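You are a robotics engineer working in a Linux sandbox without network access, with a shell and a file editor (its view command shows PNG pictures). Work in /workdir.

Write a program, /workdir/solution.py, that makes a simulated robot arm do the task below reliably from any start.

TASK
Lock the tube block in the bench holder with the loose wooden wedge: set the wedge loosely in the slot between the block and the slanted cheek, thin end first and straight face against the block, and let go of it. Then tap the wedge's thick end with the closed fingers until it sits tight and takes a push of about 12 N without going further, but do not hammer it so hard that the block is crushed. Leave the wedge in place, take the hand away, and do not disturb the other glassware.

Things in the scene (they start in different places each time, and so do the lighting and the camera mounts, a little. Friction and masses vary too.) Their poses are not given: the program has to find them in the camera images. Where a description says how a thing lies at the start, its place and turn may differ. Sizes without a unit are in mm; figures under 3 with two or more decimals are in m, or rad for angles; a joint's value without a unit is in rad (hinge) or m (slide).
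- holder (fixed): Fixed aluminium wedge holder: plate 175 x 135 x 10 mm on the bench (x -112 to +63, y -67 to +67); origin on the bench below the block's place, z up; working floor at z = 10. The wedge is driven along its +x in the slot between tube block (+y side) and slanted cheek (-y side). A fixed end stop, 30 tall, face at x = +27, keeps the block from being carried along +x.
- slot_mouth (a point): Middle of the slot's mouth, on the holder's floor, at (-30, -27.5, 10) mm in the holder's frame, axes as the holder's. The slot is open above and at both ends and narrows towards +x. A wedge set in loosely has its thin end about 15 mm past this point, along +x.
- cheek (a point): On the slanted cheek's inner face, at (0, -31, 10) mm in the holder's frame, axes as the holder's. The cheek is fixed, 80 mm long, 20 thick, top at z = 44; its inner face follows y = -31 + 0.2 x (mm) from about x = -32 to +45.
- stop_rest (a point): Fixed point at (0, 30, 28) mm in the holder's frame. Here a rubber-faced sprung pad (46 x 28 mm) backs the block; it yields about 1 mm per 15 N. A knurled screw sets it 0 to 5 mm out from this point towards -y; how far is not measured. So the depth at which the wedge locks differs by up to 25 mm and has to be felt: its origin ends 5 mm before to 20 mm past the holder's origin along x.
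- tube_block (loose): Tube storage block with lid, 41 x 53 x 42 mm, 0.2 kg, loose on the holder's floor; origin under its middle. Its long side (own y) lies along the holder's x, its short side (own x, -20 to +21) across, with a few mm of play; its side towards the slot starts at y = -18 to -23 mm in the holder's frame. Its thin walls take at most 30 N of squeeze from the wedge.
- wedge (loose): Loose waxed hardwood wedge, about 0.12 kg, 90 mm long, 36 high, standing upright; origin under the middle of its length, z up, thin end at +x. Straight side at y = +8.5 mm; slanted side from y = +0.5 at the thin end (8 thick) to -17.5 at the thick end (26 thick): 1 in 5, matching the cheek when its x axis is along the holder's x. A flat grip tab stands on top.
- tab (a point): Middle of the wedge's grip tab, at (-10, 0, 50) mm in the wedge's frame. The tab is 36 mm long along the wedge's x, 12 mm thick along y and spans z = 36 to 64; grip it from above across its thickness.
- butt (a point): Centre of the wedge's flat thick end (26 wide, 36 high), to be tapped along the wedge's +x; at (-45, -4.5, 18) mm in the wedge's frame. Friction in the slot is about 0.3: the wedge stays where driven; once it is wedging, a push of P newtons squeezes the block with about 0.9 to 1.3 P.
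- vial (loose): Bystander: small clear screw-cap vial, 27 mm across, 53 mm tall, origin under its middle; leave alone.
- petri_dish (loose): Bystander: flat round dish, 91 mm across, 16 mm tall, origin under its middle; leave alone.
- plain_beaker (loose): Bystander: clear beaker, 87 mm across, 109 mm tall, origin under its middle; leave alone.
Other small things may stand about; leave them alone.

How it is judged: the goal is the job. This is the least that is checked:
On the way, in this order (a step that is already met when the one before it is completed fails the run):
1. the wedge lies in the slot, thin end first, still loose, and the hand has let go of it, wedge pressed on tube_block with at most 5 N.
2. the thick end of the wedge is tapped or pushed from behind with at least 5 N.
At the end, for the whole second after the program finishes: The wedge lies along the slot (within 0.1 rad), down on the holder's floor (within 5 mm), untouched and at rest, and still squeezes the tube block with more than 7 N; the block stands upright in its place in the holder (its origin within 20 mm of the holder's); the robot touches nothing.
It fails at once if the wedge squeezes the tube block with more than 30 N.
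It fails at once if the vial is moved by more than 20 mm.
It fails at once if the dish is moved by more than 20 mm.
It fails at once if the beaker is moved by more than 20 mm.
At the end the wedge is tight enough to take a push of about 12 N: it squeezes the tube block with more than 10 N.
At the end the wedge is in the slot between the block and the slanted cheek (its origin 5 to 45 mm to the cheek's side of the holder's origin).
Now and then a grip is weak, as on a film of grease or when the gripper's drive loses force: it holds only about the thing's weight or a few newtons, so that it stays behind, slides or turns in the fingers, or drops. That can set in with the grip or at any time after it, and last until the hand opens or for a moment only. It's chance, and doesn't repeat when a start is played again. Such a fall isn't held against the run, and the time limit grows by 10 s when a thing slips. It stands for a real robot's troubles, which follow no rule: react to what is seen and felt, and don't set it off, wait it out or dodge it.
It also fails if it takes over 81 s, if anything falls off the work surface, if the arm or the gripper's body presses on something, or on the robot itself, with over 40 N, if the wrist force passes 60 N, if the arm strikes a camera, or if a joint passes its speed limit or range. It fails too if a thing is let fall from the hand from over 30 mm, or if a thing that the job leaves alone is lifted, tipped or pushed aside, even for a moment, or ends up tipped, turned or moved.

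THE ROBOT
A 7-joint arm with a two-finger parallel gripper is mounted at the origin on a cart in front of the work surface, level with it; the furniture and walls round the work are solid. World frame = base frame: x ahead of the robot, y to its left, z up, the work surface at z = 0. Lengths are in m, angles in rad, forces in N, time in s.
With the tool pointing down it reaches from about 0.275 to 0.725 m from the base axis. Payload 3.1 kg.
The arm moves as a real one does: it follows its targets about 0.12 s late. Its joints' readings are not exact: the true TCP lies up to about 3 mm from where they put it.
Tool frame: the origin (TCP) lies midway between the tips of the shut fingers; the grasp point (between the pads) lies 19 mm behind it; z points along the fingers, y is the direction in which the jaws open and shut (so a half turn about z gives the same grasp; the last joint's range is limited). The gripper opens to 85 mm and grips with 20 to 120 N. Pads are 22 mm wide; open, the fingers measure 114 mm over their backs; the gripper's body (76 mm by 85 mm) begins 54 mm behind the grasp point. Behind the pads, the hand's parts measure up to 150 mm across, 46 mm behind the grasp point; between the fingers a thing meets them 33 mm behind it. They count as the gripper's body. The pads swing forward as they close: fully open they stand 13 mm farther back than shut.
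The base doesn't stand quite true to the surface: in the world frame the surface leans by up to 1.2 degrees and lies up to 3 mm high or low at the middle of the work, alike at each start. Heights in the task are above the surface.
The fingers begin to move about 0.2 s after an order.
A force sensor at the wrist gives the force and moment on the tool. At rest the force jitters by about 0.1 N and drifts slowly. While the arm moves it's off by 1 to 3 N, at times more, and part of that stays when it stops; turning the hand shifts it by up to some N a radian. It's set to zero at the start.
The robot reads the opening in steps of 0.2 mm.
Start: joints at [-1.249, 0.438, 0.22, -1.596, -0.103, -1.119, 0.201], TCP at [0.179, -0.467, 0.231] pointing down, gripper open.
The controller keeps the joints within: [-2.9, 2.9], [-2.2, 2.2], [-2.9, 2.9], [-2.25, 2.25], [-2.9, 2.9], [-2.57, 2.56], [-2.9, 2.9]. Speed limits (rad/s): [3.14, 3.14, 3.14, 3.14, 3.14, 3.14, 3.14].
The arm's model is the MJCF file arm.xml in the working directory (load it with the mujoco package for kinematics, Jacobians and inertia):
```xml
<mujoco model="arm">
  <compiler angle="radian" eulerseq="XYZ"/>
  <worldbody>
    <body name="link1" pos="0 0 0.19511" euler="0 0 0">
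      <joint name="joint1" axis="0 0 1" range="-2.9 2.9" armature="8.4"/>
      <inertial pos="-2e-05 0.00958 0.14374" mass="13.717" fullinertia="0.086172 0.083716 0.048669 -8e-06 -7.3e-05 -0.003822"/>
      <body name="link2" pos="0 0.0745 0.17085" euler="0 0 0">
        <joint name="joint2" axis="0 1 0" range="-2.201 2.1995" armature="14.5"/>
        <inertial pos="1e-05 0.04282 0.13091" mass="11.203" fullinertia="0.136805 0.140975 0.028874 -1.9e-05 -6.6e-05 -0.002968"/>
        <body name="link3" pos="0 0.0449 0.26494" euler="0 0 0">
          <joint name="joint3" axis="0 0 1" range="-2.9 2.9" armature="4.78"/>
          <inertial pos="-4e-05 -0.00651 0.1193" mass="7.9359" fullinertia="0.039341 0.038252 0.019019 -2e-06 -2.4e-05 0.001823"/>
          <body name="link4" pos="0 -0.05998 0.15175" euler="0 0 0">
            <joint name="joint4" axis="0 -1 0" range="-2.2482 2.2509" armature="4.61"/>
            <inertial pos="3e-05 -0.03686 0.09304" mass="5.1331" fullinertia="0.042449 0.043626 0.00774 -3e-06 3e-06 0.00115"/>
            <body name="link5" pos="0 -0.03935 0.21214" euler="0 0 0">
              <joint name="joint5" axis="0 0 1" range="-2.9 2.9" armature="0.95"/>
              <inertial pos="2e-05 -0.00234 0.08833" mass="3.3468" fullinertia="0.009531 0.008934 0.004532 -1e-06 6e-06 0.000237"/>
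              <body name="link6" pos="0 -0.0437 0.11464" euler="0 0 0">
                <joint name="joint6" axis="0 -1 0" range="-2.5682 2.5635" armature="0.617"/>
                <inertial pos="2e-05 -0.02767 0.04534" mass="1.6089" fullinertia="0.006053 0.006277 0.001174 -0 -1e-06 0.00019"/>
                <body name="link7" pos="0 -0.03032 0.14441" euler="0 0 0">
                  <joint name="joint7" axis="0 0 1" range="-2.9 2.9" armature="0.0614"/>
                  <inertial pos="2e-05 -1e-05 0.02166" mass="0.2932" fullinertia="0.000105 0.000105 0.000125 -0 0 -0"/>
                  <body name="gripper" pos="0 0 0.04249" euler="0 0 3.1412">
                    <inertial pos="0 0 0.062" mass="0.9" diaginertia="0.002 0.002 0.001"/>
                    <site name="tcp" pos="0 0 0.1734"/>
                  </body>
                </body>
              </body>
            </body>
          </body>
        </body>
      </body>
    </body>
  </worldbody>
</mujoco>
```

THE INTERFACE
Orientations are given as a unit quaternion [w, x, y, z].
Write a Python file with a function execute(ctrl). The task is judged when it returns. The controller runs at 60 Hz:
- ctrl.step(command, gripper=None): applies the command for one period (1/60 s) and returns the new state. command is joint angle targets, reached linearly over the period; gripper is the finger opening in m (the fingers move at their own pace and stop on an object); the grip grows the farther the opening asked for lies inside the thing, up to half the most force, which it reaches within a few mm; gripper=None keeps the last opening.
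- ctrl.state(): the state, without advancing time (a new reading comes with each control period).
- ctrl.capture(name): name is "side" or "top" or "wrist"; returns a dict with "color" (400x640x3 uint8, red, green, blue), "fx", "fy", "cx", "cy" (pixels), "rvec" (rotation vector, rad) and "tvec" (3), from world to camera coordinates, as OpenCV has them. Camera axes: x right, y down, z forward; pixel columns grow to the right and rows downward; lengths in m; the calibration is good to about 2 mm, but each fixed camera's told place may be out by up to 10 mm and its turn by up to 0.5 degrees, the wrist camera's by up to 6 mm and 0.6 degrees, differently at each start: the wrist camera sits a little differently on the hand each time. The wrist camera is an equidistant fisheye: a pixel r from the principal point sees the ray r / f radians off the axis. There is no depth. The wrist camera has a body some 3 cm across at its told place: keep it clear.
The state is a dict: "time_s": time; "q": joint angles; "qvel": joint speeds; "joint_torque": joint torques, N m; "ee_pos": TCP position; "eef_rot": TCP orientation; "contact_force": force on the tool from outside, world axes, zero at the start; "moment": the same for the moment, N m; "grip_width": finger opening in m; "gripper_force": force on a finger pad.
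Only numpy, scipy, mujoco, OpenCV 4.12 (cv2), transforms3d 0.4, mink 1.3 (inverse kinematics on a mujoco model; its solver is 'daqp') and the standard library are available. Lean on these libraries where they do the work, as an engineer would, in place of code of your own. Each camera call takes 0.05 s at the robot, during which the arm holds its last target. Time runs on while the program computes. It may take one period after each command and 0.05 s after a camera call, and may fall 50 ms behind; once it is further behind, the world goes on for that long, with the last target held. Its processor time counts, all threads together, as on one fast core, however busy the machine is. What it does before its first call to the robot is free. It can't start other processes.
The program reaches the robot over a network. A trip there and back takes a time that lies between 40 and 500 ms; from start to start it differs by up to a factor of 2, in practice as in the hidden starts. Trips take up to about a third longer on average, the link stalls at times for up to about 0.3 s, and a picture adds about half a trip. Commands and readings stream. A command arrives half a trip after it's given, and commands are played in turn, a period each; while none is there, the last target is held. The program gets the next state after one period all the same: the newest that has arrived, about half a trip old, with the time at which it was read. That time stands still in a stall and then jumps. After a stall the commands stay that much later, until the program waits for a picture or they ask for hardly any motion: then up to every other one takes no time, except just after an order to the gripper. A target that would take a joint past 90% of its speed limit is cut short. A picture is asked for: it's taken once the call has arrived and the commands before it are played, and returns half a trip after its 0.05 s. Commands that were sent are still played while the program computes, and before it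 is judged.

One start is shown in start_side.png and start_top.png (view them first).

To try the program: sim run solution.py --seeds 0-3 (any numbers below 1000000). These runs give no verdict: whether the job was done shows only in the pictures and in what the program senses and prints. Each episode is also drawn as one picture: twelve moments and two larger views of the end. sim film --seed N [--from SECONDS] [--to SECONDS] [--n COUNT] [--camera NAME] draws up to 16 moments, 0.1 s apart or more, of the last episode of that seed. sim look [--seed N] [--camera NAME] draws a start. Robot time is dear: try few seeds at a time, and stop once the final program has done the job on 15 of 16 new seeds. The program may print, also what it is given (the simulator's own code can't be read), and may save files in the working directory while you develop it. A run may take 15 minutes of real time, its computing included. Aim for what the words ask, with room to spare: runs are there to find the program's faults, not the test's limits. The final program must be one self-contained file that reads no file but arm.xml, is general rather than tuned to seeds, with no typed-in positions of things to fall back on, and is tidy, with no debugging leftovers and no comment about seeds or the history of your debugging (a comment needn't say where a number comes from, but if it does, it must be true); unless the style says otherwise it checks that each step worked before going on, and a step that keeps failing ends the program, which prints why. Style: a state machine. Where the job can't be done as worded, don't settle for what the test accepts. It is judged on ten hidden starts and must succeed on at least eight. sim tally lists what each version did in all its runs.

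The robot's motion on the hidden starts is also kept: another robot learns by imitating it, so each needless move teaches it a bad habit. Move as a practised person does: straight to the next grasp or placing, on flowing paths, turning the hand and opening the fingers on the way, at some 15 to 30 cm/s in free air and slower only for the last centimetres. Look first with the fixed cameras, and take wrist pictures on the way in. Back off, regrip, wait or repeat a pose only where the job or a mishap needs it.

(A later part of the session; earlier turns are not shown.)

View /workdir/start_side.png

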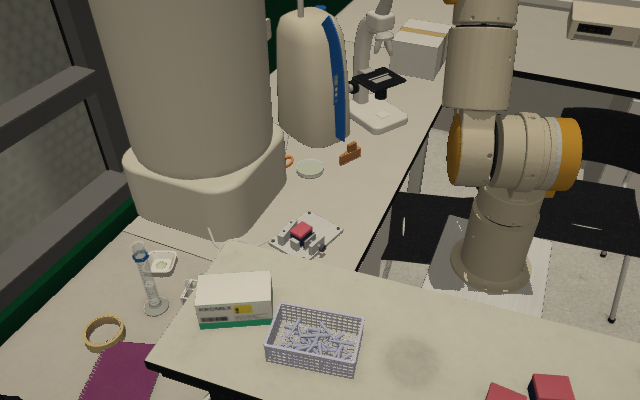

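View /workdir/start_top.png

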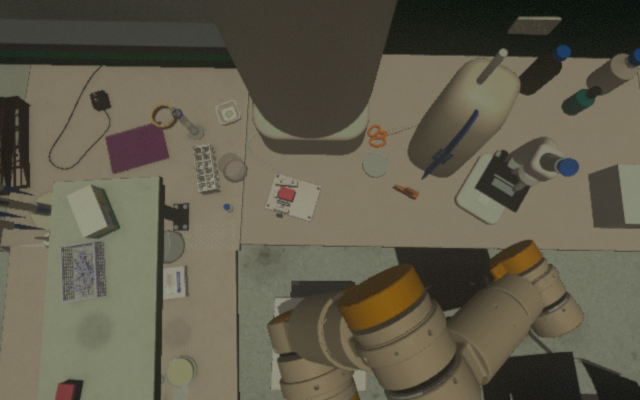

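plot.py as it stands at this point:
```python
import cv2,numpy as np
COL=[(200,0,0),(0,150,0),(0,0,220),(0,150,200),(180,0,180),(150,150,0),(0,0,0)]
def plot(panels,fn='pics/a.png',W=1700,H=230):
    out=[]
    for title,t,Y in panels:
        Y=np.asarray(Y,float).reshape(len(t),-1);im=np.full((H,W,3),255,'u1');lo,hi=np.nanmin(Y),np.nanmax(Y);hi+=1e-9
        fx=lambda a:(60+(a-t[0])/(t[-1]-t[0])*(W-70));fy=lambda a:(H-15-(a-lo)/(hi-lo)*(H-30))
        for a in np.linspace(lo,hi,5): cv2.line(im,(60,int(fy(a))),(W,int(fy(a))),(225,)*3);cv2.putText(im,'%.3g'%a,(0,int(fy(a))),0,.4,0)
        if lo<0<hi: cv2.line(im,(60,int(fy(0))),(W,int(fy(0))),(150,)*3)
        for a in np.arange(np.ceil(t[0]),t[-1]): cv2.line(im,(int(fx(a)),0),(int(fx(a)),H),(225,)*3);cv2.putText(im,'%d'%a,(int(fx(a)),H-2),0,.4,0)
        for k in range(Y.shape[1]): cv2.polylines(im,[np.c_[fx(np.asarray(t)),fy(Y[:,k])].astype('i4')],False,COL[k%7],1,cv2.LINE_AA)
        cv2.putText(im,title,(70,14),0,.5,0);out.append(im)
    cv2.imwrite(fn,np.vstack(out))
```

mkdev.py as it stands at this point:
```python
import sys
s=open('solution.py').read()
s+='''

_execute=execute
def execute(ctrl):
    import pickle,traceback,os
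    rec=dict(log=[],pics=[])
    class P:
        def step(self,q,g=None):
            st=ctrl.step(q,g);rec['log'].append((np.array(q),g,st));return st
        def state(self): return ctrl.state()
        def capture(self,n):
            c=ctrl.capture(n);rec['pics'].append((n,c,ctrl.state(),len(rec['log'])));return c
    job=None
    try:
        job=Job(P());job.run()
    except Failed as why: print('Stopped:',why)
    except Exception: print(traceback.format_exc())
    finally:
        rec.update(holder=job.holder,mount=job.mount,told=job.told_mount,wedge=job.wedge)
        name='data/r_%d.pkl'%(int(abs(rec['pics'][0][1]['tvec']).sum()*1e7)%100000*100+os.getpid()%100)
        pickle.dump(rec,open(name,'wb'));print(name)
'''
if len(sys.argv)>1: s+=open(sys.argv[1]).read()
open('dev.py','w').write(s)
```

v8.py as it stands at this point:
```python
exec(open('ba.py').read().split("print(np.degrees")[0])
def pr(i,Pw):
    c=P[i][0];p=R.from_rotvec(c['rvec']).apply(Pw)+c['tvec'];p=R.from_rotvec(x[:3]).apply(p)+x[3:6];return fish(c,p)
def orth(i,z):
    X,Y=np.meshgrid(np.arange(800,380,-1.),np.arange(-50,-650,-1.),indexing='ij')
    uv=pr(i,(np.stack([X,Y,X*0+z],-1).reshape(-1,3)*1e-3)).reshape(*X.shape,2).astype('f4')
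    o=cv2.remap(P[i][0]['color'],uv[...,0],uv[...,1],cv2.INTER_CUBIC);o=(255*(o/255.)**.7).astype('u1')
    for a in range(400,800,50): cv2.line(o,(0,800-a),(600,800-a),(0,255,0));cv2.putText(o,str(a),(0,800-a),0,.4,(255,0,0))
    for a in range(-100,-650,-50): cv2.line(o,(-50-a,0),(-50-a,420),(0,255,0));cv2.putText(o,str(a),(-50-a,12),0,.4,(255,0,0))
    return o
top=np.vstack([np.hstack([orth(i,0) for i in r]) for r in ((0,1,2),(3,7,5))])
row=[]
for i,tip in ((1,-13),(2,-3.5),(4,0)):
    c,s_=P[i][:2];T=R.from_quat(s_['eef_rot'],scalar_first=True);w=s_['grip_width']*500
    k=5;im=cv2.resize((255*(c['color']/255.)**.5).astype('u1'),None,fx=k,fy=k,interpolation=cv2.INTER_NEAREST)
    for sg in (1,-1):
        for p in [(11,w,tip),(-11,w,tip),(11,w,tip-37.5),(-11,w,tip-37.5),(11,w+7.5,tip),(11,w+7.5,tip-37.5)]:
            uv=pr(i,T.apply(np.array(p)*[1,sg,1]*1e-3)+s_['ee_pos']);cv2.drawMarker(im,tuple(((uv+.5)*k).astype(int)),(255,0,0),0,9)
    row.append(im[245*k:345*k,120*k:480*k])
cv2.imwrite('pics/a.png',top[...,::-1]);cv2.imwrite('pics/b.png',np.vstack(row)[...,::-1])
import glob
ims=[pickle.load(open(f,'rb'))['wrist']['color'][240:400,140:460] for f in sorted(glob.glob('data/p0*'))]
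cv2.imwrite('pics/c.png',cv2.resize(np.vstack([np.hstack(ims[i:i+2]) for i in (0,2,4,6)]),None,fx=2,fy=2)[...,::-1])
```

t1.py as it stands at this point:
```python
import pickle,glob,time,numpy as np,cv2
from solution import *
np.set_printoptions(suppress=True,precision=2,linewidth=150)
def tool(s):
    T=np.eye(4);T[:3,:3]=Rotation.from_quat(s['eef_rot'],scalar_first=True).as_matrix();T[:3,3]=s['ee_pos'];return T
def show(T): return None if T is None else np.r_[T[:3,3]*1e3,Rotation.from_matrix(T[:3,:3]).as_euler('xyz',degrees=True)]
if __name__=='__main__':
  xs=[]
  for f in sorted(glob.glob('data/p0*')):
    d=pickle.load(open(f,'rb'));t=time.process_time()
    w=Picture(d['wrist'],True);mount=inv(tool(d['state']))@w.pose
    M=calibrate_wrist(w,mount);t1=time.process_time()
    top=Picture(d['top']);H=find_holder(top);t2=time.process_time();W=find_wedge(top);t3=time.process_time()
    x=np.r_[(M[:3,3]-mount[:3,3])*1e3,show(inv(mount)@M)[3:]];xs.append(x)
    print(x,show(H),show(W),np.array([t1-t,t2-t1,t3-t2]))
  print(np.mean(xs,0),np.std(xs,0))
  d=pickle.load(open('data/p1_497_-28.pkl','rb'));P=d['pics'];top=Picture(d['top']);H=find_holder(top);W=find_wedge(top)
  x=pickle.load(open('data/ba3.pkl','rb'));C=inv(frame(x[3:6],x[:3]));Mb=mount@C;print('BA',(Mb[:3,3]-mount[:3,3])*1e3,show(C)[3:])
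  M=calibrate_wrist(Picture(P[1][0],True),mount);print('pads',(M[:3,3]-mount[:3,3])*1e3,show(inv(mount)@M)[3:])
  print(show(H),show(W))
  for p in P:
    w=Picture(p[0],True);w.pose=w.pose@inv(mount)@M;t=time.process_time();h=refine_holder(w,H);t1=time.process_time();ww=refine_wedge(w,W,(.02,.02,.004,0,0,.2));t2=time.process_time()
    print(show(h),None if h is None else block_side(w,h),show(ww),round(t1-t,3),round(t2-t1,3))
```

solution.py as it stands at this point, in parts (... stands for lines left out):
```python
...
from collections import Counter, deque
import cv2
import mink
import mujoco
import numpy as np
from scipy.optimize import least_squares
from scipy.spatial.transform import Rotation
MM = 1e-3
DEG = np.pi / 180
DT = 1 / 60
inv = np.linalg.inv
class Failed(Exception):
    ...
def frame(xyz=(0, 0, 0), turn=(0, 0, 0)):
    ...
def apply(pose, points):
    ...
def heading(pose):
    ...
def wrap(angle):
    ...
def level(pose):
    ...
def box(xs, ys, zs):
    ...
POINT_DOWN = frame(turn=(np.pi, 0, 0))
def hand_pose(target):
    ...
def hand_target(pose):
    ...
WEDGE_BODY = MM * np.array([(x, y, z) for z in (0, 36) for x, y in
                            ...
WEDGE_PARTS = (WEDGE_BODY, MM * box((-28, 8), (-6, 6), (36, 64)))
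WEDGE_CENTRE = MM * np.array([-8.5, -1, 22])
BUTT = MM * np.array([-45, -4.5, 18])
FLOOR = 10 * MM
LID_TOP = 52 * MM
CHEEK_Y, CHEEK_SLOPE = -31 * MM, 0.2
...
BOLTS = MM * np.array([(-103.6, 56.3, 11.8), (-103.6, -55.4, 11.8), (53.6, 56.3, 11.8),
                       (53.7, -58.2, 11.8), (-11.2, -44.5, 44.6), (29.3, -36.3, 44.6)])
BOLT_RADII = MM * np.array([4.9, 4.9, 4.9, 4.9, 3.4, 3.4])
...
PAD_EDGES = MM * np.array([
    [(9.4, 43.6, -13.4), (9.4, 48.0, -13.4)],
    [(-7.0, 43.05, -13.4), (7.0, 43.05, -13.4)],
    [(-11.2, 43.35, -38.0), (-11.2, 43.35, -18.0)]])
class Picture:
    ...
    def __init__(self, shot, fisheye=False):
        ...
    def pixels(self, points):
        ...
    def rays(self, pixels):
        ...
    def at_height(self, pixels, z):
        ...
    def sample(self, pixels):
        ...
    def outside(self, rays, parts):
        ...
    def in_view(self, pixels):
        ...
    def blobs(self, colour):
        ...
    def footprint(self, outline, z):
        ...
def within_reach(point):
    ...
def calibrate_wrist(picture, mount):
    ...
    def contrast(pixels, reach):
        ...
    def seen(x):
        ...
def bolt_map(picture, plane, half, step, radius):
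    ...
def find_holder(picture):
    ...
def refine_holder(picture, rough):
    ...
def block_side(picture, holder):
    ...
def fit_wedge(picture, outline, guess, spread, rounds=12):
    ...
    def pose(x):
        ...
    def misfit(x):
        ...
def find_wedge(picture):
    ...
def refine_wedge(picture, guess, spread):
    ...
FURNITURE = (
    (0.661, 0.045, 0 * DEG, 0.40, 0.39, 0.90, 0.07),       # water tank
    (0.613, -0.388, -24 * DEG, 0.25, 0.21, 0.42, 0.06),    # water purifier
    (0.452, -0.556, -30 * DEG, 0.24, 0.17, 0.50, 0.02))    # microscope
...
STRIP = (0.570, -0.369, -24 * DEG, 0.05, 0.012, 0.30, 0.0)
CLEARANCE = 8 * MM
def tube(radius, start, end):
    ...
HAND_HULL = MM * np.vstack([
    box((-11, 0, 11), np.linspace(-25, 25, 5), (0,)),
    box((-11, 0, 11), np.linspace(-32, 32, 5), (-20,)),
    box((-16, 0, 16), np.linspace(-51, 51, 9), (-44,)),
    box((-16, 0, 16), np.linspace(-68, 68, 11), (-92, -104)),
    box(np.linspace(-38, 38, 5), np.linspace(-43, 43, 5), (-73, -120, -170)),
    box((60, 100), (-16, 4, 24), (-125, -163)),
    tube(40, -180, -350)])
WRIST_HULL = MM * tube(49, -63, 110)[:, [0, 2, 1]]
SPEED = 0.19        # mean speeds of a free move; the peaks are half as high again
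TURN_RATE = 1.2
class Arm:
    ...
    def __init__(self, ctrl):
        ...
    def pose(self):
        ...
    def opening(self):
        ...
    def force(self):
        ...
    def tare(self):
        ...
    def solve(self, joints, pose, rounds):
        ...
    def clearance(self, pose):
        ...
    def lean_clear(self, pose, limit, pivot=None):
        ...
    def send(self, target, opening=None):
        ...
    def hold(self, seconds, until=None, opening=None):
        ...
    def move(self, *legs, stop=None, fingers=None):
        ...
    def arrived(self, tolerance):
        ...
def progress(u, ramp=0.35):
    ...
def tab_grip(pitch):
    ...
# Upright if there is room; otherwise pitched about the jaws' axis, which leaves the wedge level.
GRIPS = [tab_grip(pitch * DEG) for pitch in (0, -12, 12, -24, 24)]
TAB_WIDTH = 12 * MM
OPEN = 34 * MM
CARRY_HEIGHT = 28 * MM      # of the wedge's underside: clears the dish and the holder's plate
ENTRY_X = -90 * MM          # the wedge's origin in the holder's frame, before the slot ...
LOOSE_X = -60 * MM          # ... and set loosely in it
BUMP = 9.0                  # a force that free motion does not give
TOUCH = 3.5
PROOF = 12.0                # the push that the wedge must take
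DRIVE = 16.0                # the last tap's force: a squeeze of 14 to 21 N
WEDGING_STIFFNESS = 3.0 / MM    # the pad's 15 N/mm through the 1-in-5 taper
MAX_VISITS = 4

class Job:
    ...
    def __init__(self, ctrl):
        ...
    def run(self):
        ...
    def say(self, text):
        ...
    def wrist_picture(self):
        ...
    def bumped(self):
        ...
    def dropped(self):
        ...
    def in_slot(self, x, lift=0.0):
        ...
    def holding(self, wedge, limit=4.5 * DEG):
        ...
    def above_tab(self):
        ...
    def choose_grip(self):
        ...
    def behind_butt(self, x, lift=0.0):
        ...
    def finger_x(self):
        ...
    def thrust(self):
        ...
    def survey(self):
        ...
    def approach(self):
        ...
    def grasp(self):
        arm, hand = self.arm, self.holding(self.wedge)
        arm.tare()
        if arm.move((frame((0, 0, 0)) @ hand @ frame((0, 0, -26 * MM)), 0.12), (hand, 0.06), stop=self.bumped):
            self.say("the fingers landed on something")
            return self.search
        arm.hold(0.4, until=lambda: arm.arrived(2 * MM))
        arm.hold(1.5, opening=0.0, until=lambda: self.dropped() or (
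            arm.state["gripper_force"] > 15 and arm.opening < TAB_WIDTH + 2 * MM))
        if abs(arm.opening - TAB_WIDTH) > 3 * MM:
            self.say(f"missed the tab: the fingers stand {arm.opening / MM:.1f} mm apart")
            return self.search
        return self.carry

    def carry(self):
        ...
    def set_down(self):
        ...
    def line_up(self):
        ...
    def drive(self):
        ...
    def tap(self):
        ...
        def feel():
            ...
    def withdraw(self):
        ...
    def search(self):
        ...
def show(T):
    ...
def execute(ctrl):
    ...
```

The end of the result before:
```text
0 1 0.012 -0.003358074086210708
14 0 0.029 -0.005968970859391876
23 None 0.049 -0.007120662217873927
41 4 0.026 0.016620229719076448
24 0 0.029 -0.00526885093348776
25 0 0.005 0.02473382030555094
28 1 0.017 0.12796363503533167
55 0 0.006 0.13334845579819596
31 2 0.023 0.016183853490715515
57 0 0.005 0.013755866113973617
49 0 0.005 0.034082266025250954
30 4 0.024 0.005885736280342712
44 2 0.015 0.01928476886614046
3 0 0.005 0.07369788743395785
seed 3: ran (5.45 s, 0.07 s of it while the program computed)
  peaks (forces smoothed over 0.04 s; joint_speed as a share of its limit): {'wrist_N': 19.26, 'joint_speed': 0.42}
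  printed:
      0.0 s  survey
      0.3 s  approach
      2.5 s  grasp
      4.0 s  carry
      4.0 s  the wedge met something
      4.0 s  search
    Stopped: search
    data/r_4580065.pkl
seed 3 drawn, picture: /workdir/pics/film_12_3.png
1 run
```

```bash
cd /workdir; cat > rv.py <<'E'
from t1 import *
import sys,os,mujoco
from plot import plot
f=sys.argv[1] if len(sys.argv)>1 and sys.argv[1]!='-' else max(glob.glob('data/r_*'),key=os.path.getmtime)
r=pickle.load(open(f,'rb'));L=r['log']
t0=float(sys.argv[2]) if len(sys.argv)>2 else 0;t1=float(sys.argv[3]) if len(sys.argv)>3 else 99
L=[l for l in L if t0<=l[2]['time_s']<=t1]
m=mujoco.MjModel.from_xml_path('arm.xml');D=mujoco.MjData(m)
def fk(q): D.qpos[:]=q;mujoco.mj_kinematics(m,D);return D.site_xpos[0].copy()
g=lambda k:np.array([l[2][k] for l in L]);t=g('time_s');Hi=inv(r['holder'])
c=apply(Hi,[fk(l[0]) for l in L])*1e3;p=apply(Hi,g('ee_pos'))*1e3;F=g('contact_force')@r['holder'][:3,:3]
sp=np.linalg.norm(np.gradient(p,axis=0),axis=1)*60
plot([('x',t,np.c_[p[:,0],c[:,0]]),('y',t,np.c_[p[:,1],c[:,1]]),('z',t,np.c_[p[:,2],c[:,2]]),('F holder xyz',t,F),('width, gripF',t,np.c_[g('grip_width')*1e3,g('gripper_force')]),('speed',t,sp.clip(0,400))],H=200)
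ims=[]
for n,s,st,i in r['pics'][2:]:
    im=s['color'].copy()
    cv2.putText(im,'%s %.1f'%(n,st['time_s']),(5,15),0,.5,(255,255,0));ims.append(im)
while len(ims)%2 or not ims: ims.append(np.zeros((400,640,3),'u1'))
cv2.imwrite('pics/b.png',np.vstack([np.hstack(ims[i:i+2]) for i in range(0,len(ims),2)])[...,::-1])
E
python rv.py
```

View /workdir/pics/a.png

View /workdir/pics/b.png

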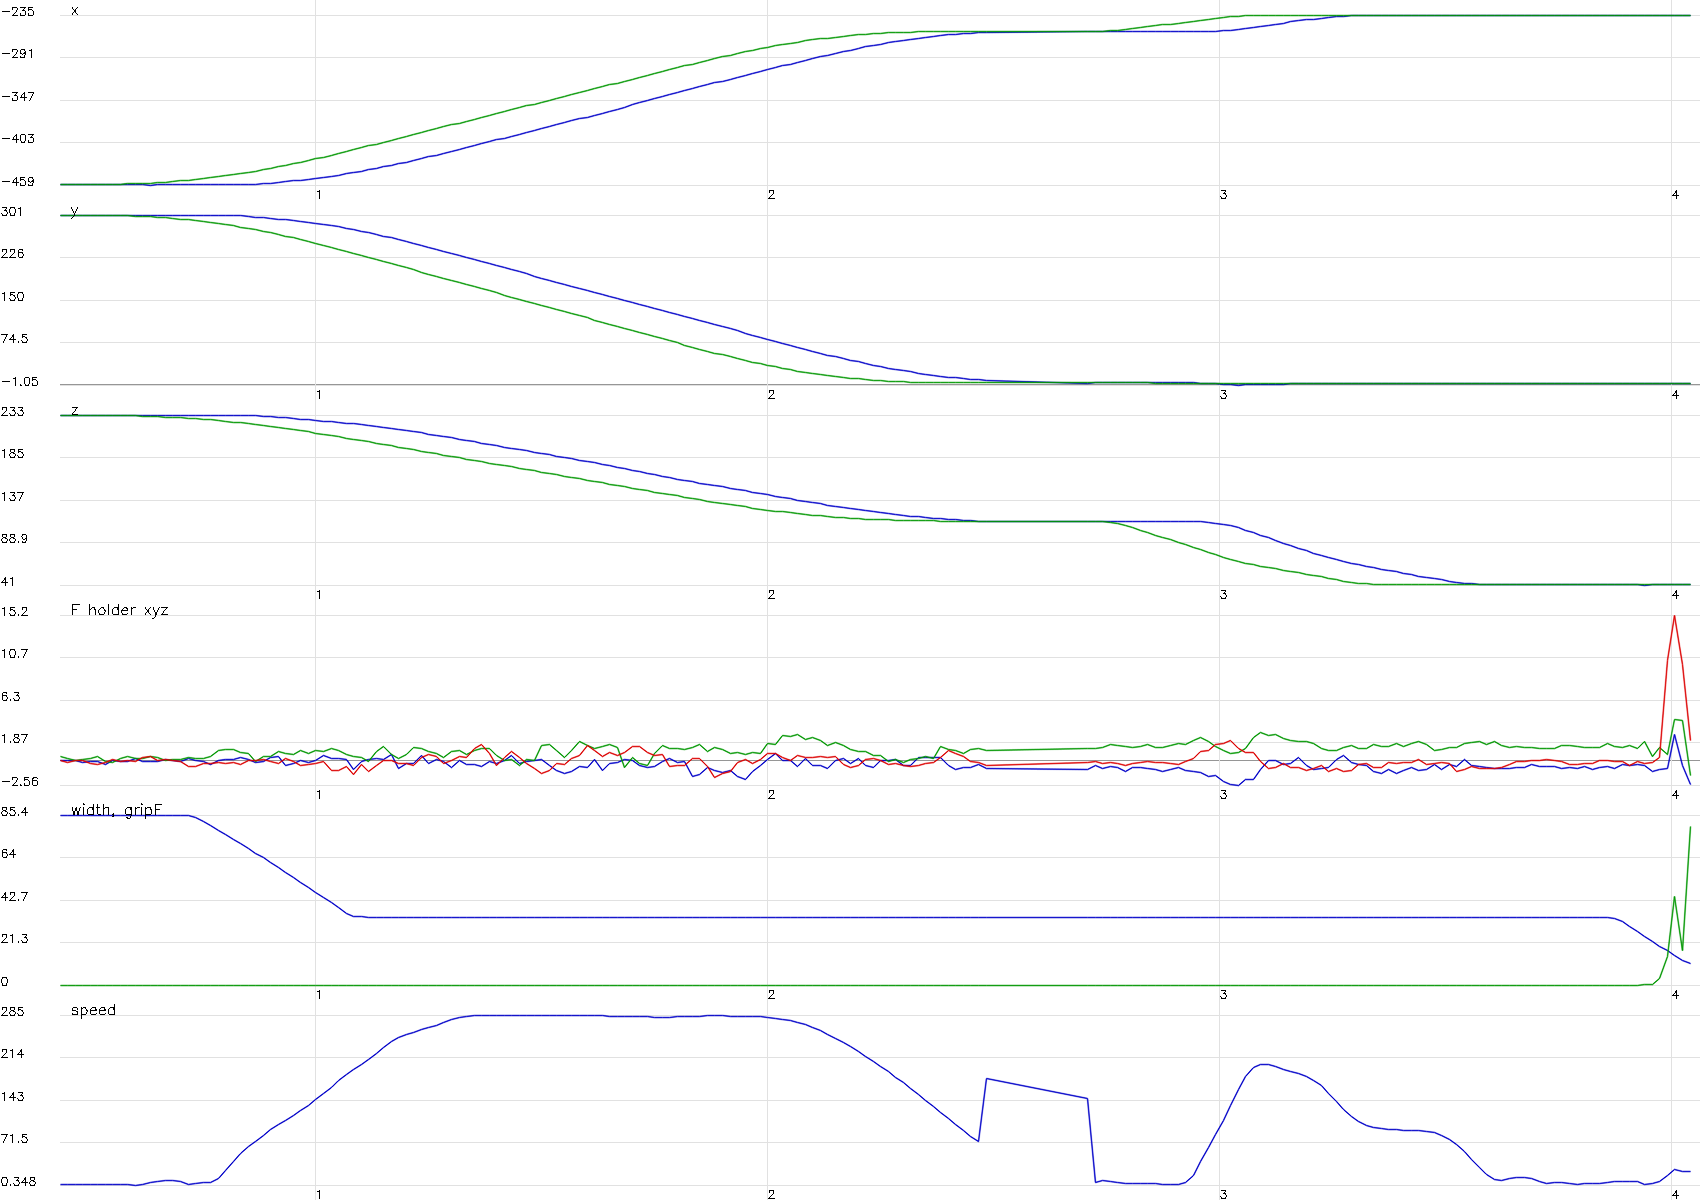

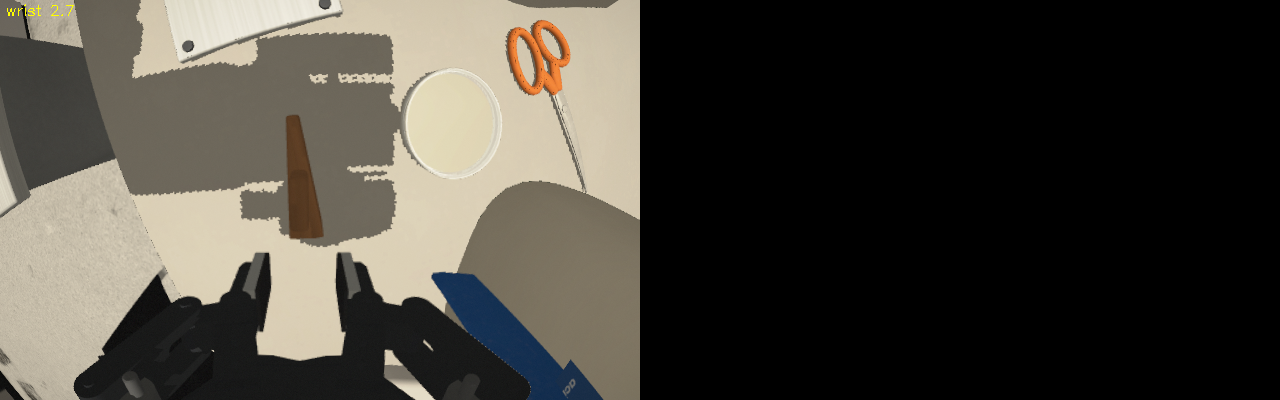

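```bash
cd /workdir; cat > ov.py <<'E'
from t1 import *
import sys,os
def draw(w,wedge=None,holder=None,hand=None,opening=None,k=4):
    im=cv2.resize((255*(w.rgb/255.)**.6).astype('u1'),None,fx=k,fy=k,interpolation=cv2.INTER_NEAREST)
    def line(a,b,col):
        cv2.polylines(im,[((w.pixels(np.linspace(a,b,8))+.5)*k*16).astype('i4')-8],False,col,1,cv2.LINE_AA,4)
    if wedge is not None:
        B=apply(wedge,WEDGE_BODY);T=apply(wedge,WEDGE_PARTS[1])
        for i in range(4): line(B[i],B[(i+1)%4],(0,255,0));line(B[i+4],B[(i+1)%4+4],(0,255,255));line(B[i],B[i+4],(0,255,0))
        for a,b in((1,3),(3,7),(7,5),(5,1)): line(T[a],T[b],(255,0,255))
    if holder is not None:
        for b in BOLTS: cv2.drawMarker(im,tuple(((w.pixels(apply(holder,b))+.5)*k).astype(int)),(255,0,0),0,12)
    if hand is not None:
        for sg in(1,-1):
            P=apply(hand,np.array([(.011,sg*opening/2,-.002),(-.011,sg*opening/2,-.002),(-.011,sg*opening/2,-.038)]));line(P[0],P[1],(255,0,0));line(P[1],P[2],(255,0,0))
    return im
def pic(r,i):
    w=Picture(r['pics'][i][1],True);hand=w.pose@inv(r['told']);w.pose=hand@r['mount'];return w,hand,r['pics'][i][2]['grip_width']
if __name__=='__main__':
    r=pickle.load(open(max(glob.glob('data/r_*'),key=os.path.getmtime),'rb'))
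    w,hand,o=pic(r,2);print(show(r['wedge']),show(hand),show(tool(r['pics'][2][2])),show(inv(r['told'])@r['mount']))
    cv2.imwrite('pics/a.png',draw(w,r['wedge'],None,hand,o,5)[500:1750,1100:2000,::-1])
    for l in r['log'][-16:]: s=l[2];print(show(inv(r['wedge'])@tool(s)),s['grip_width'],s['gripper_force'],s['contact_force']@r['wedge'][:3,:3],s['moment']@r['wedge'][:3,:3])
E
sed -i 's/^def show(T): return/def show(T):  return/' t1.py; python ov.py
```

View /workdir/pics/a.png

```text
[ 488.55 -244.38   -4.95    0.      0.     72.6 ] [ 483.64 -272.73  106.8  -179.97   -0.2    72.14] [ 484.73 -273.35  107.3   179.91   -0.1    72.58] [-0.35 -2.18  1.07  0.08  0.06  0.02]
[ -8.03  -0.5   41.14 179.98  -0.01   0.05] 0.03404 0.0 [-1.19  1.19 -0.43] [0.04 0.01 0.  ]
[ -8.03  -0.55  41.16 179.97  -0.01   0.05] 0.03404 0.0 [-0.97  1.18 -0.33] [0.04 0.02 0.01]
[ -8.01  -0.61  41.2  179.96  -0.01   0.05] 0.03404 0.0 [-1.25  1.01 -0.33] [0.01 0.02 0.01]
[ -7.98  -0.62  41.23 179.96  -0.01   0.05] 0.03404 0.0 [-1.1   1.13 -0.03] [0.01 0.01 0.01]
[ -7.94  -0.59  41.23 179.96  -0.01   0.06] 0.03404 0.0 [-1.04  1.53 -0.06] [0.02 0.   0.01]
[ -7.91  -0.52  41.19 179.96  -0.01   0.06] 0.033488 0.0 [-1.2   1.18 -0.16] [0.02 0.01 0.01]
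[ -7.89  -0.44  41.13 179.97  -0.02   0.06] 0.031648 0.0 [-0.81  1.21 -0.11] [0.02 0.01 0.01]
[ -7.88  -0.35  41.06 179.98  -0.02   0.06] 0.029256 0.0 [-0.9   1.33 -0.48] [0.03 0.01 0.01]
[ -7.89  -0.27  41.   179.99  -0.02   0.06] 0.026864 0.0 [-0.74  1.05 -0.09] [0.02 0.01 0.01]
[ -7.91  -0.19  40.97 180.    -0.02   0.05] 0.024472 0.21516158261874807 [-1.    1.76 -0.27] [-0.02  0.01  0.01]
[ -7.93  -0.29  40.99 179.98  -0.02   0.06] 0.021896 0.1929321991519828 [-1.18  0.09 -0.26] [-0.11  0.01  0.01]
[ -7.95  -0.28  41.04 179.99  -0.02   0.05] 0.019504 3.02971111406805 [-1.23  1.08  0.28] [ 0.26 -0.01  0.01]
[ -8.    -0.45  41.1  179.96  -0.01   0.05] 0.017112 14.391426580259576 [-0.96  0.38 10.45] [-0.46 -0.06 -0.02]
[ -7.99  -0.61  41.47 179.96  -0.01   0.02] 0.014904 44.40231221728027 [ 1.5   4.8  15.16] [ 0.45 -0.56 -0.06]
[ -8.17  -0.79  41.87 179.93   0.02   0.03] 0.012144 17.309297980362324 [-1.63  3.86  9.98] [ 0.71  0.01 -0.07]
[ -8.22  -1.16  41.95 179.85   0.03   0.05] 0.01104 79.41660386830335 [-1.97 -2.14  2.07] [-0.27  0.03  0.02]
```

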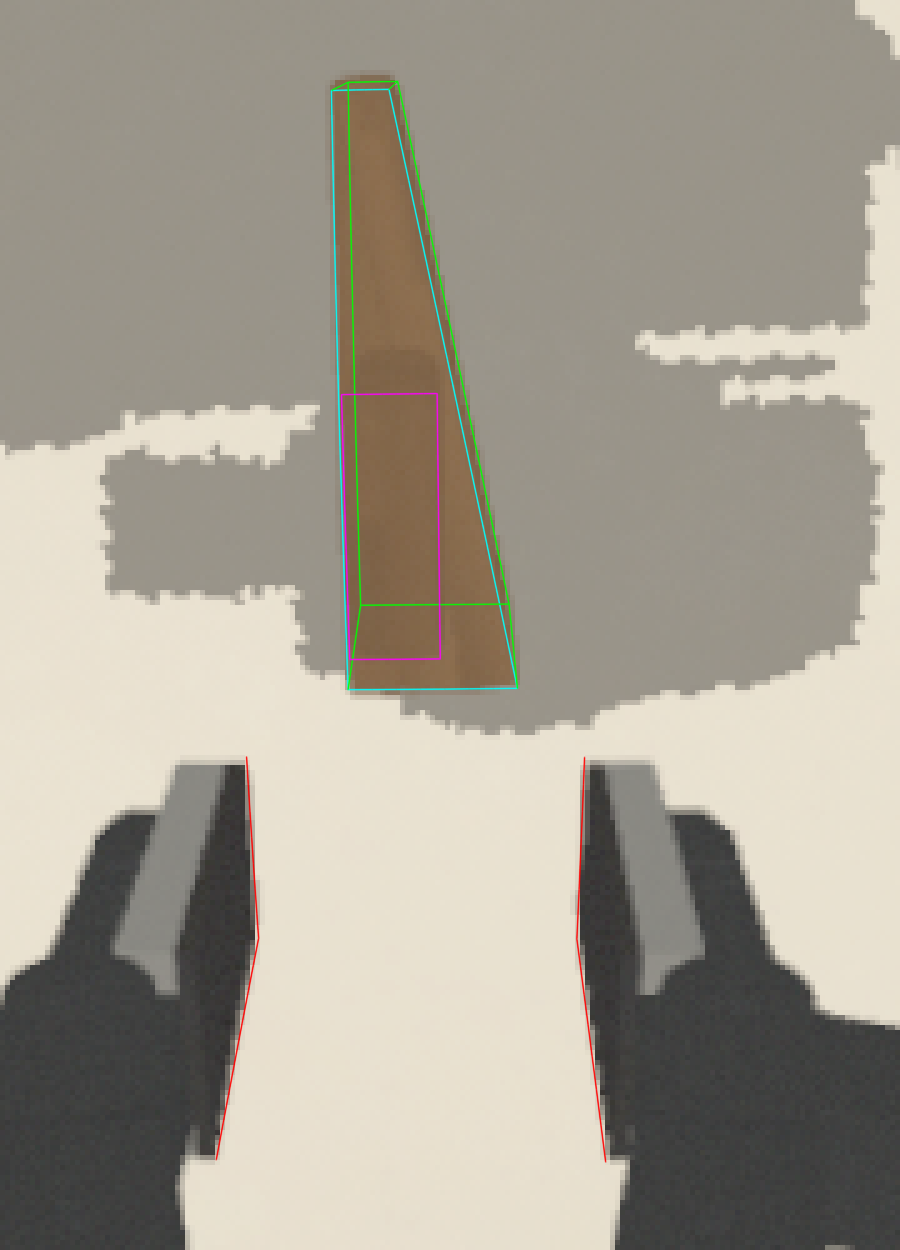

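```bash
cd /workdir; python - <<'E'
s=open('solution.py').read()
a=s.index("        if arm.move((frame((0, 0, 0)) @ hand");b=s.index("        if abs(arm.opening - TAB_WIDTH)")
s=s[:a]+'''        if arm.move((hand @ frame((0, 0, -26 * MM)), 0.11), (hand, 0.06), stop=self.bumped):
            self.say("the fingers landed on something")
            return self.search
        # The last millimetres are closed slowly, so that the pads do not slam the wedge down.
        for opening in np.linspace(TAB_WIDTH + 5 * MM, TAB_WIDTH - 7 * MM, 22):
            arm.send(arm.target, opening)
        arm.hold(1.0, until=lambda: self.dropped() or (
            arm.state["gripper_force"] > 30 and arm.opening < TAB_WIDTH + 1 * MM))
'''+s[b:]
s=s.replace("BUMP = 9.0 ","BUMP = 10.0")
open('solution.py','w').write(s)
E
python mkdev.py; sim run dev.py --seeds 3; python rv.py - 2.5
```

View /workdir/pics/a.png

View /workdir/pics/b.png

```text
seed 3: ran (36.61 s, 0.05 s of it while the program computed)
  peaks (forces smoothed over 0.04 s; joint_speed as a share of its limit): {'wrist_N': 12.92, 'joint_speed': 0.42}
  printed:
      0.0 s  survey
      0.3 s  approach
      2.5 s  grasp
      4.8 s  carry
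      5.8 s  held [-2.2, 1.5, -11.7, 0.0, -0.4, -0.1] side -20.9
      5.8 s  set_down
      7.1 s  set [-59.9, -31.8, 9.9, -0.3, -0.8, 0.0] [ 0.21811122 -0.46019098 -0.57011543]
      7.5 s  line_up
      8.7 s  lies [-59.0, -32.8, 8.3, -0.4, -0.8, 0.2]
      8.7 s  drive
     13.4 s  bit at -36.3 mm with 7.2 N
     13.4 s  tap
     15.2 s  tap to -36.3 mm (goal -34.3) with 6.1 N
     15.2 s  tap
     17.0 s  tap to -36.3 mm (goal -34.3) with 7.2 N
     17.0 s  tap
     18.9 s  tap to -36.1 mm (goal -34.3) with 6.3 N
     18.9 s  tap
     20.7 s  tap to -36.1 mm (goal -34.1) with 6.1 N
     20.7 s  tap
     22.5 s  tap to -36.1 mm (goal -34.1) with 6.3 N
     22.5 s  tap
     24.3 s  tap to -36.0 mm (goal -34.1) with 6.4 N
     24.3 s  tap
     26.1 s  tap to -36.0 mm (goal -34.0) with 6.2 N
     26.1 s  tap
     27.9 s  tap to -36.0 mm (goal -34.0) with 5.4 N
     27.9 s  tap
     29.8 s  tap to -36.0 mm (goal -34.0) with 5.7 N
     29.8 s  tap
     31.6 s  tap to -36.0 mm (goal -34.0) with 5.6 N
     31.6 s  tap
     33.4 s  tap to -36.0 mm (goal -34.0) with 5.7 N
     33.4 s  tap
     35.2 s  tap to -36.0 mm (goal -34.0) with 5.6 N
    Stopped: step 'tap' keeps failing
    data/r_4580061.pkl
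seed 3 drawn, picture: /workdir/pics/film_13_3.png
1 run
```

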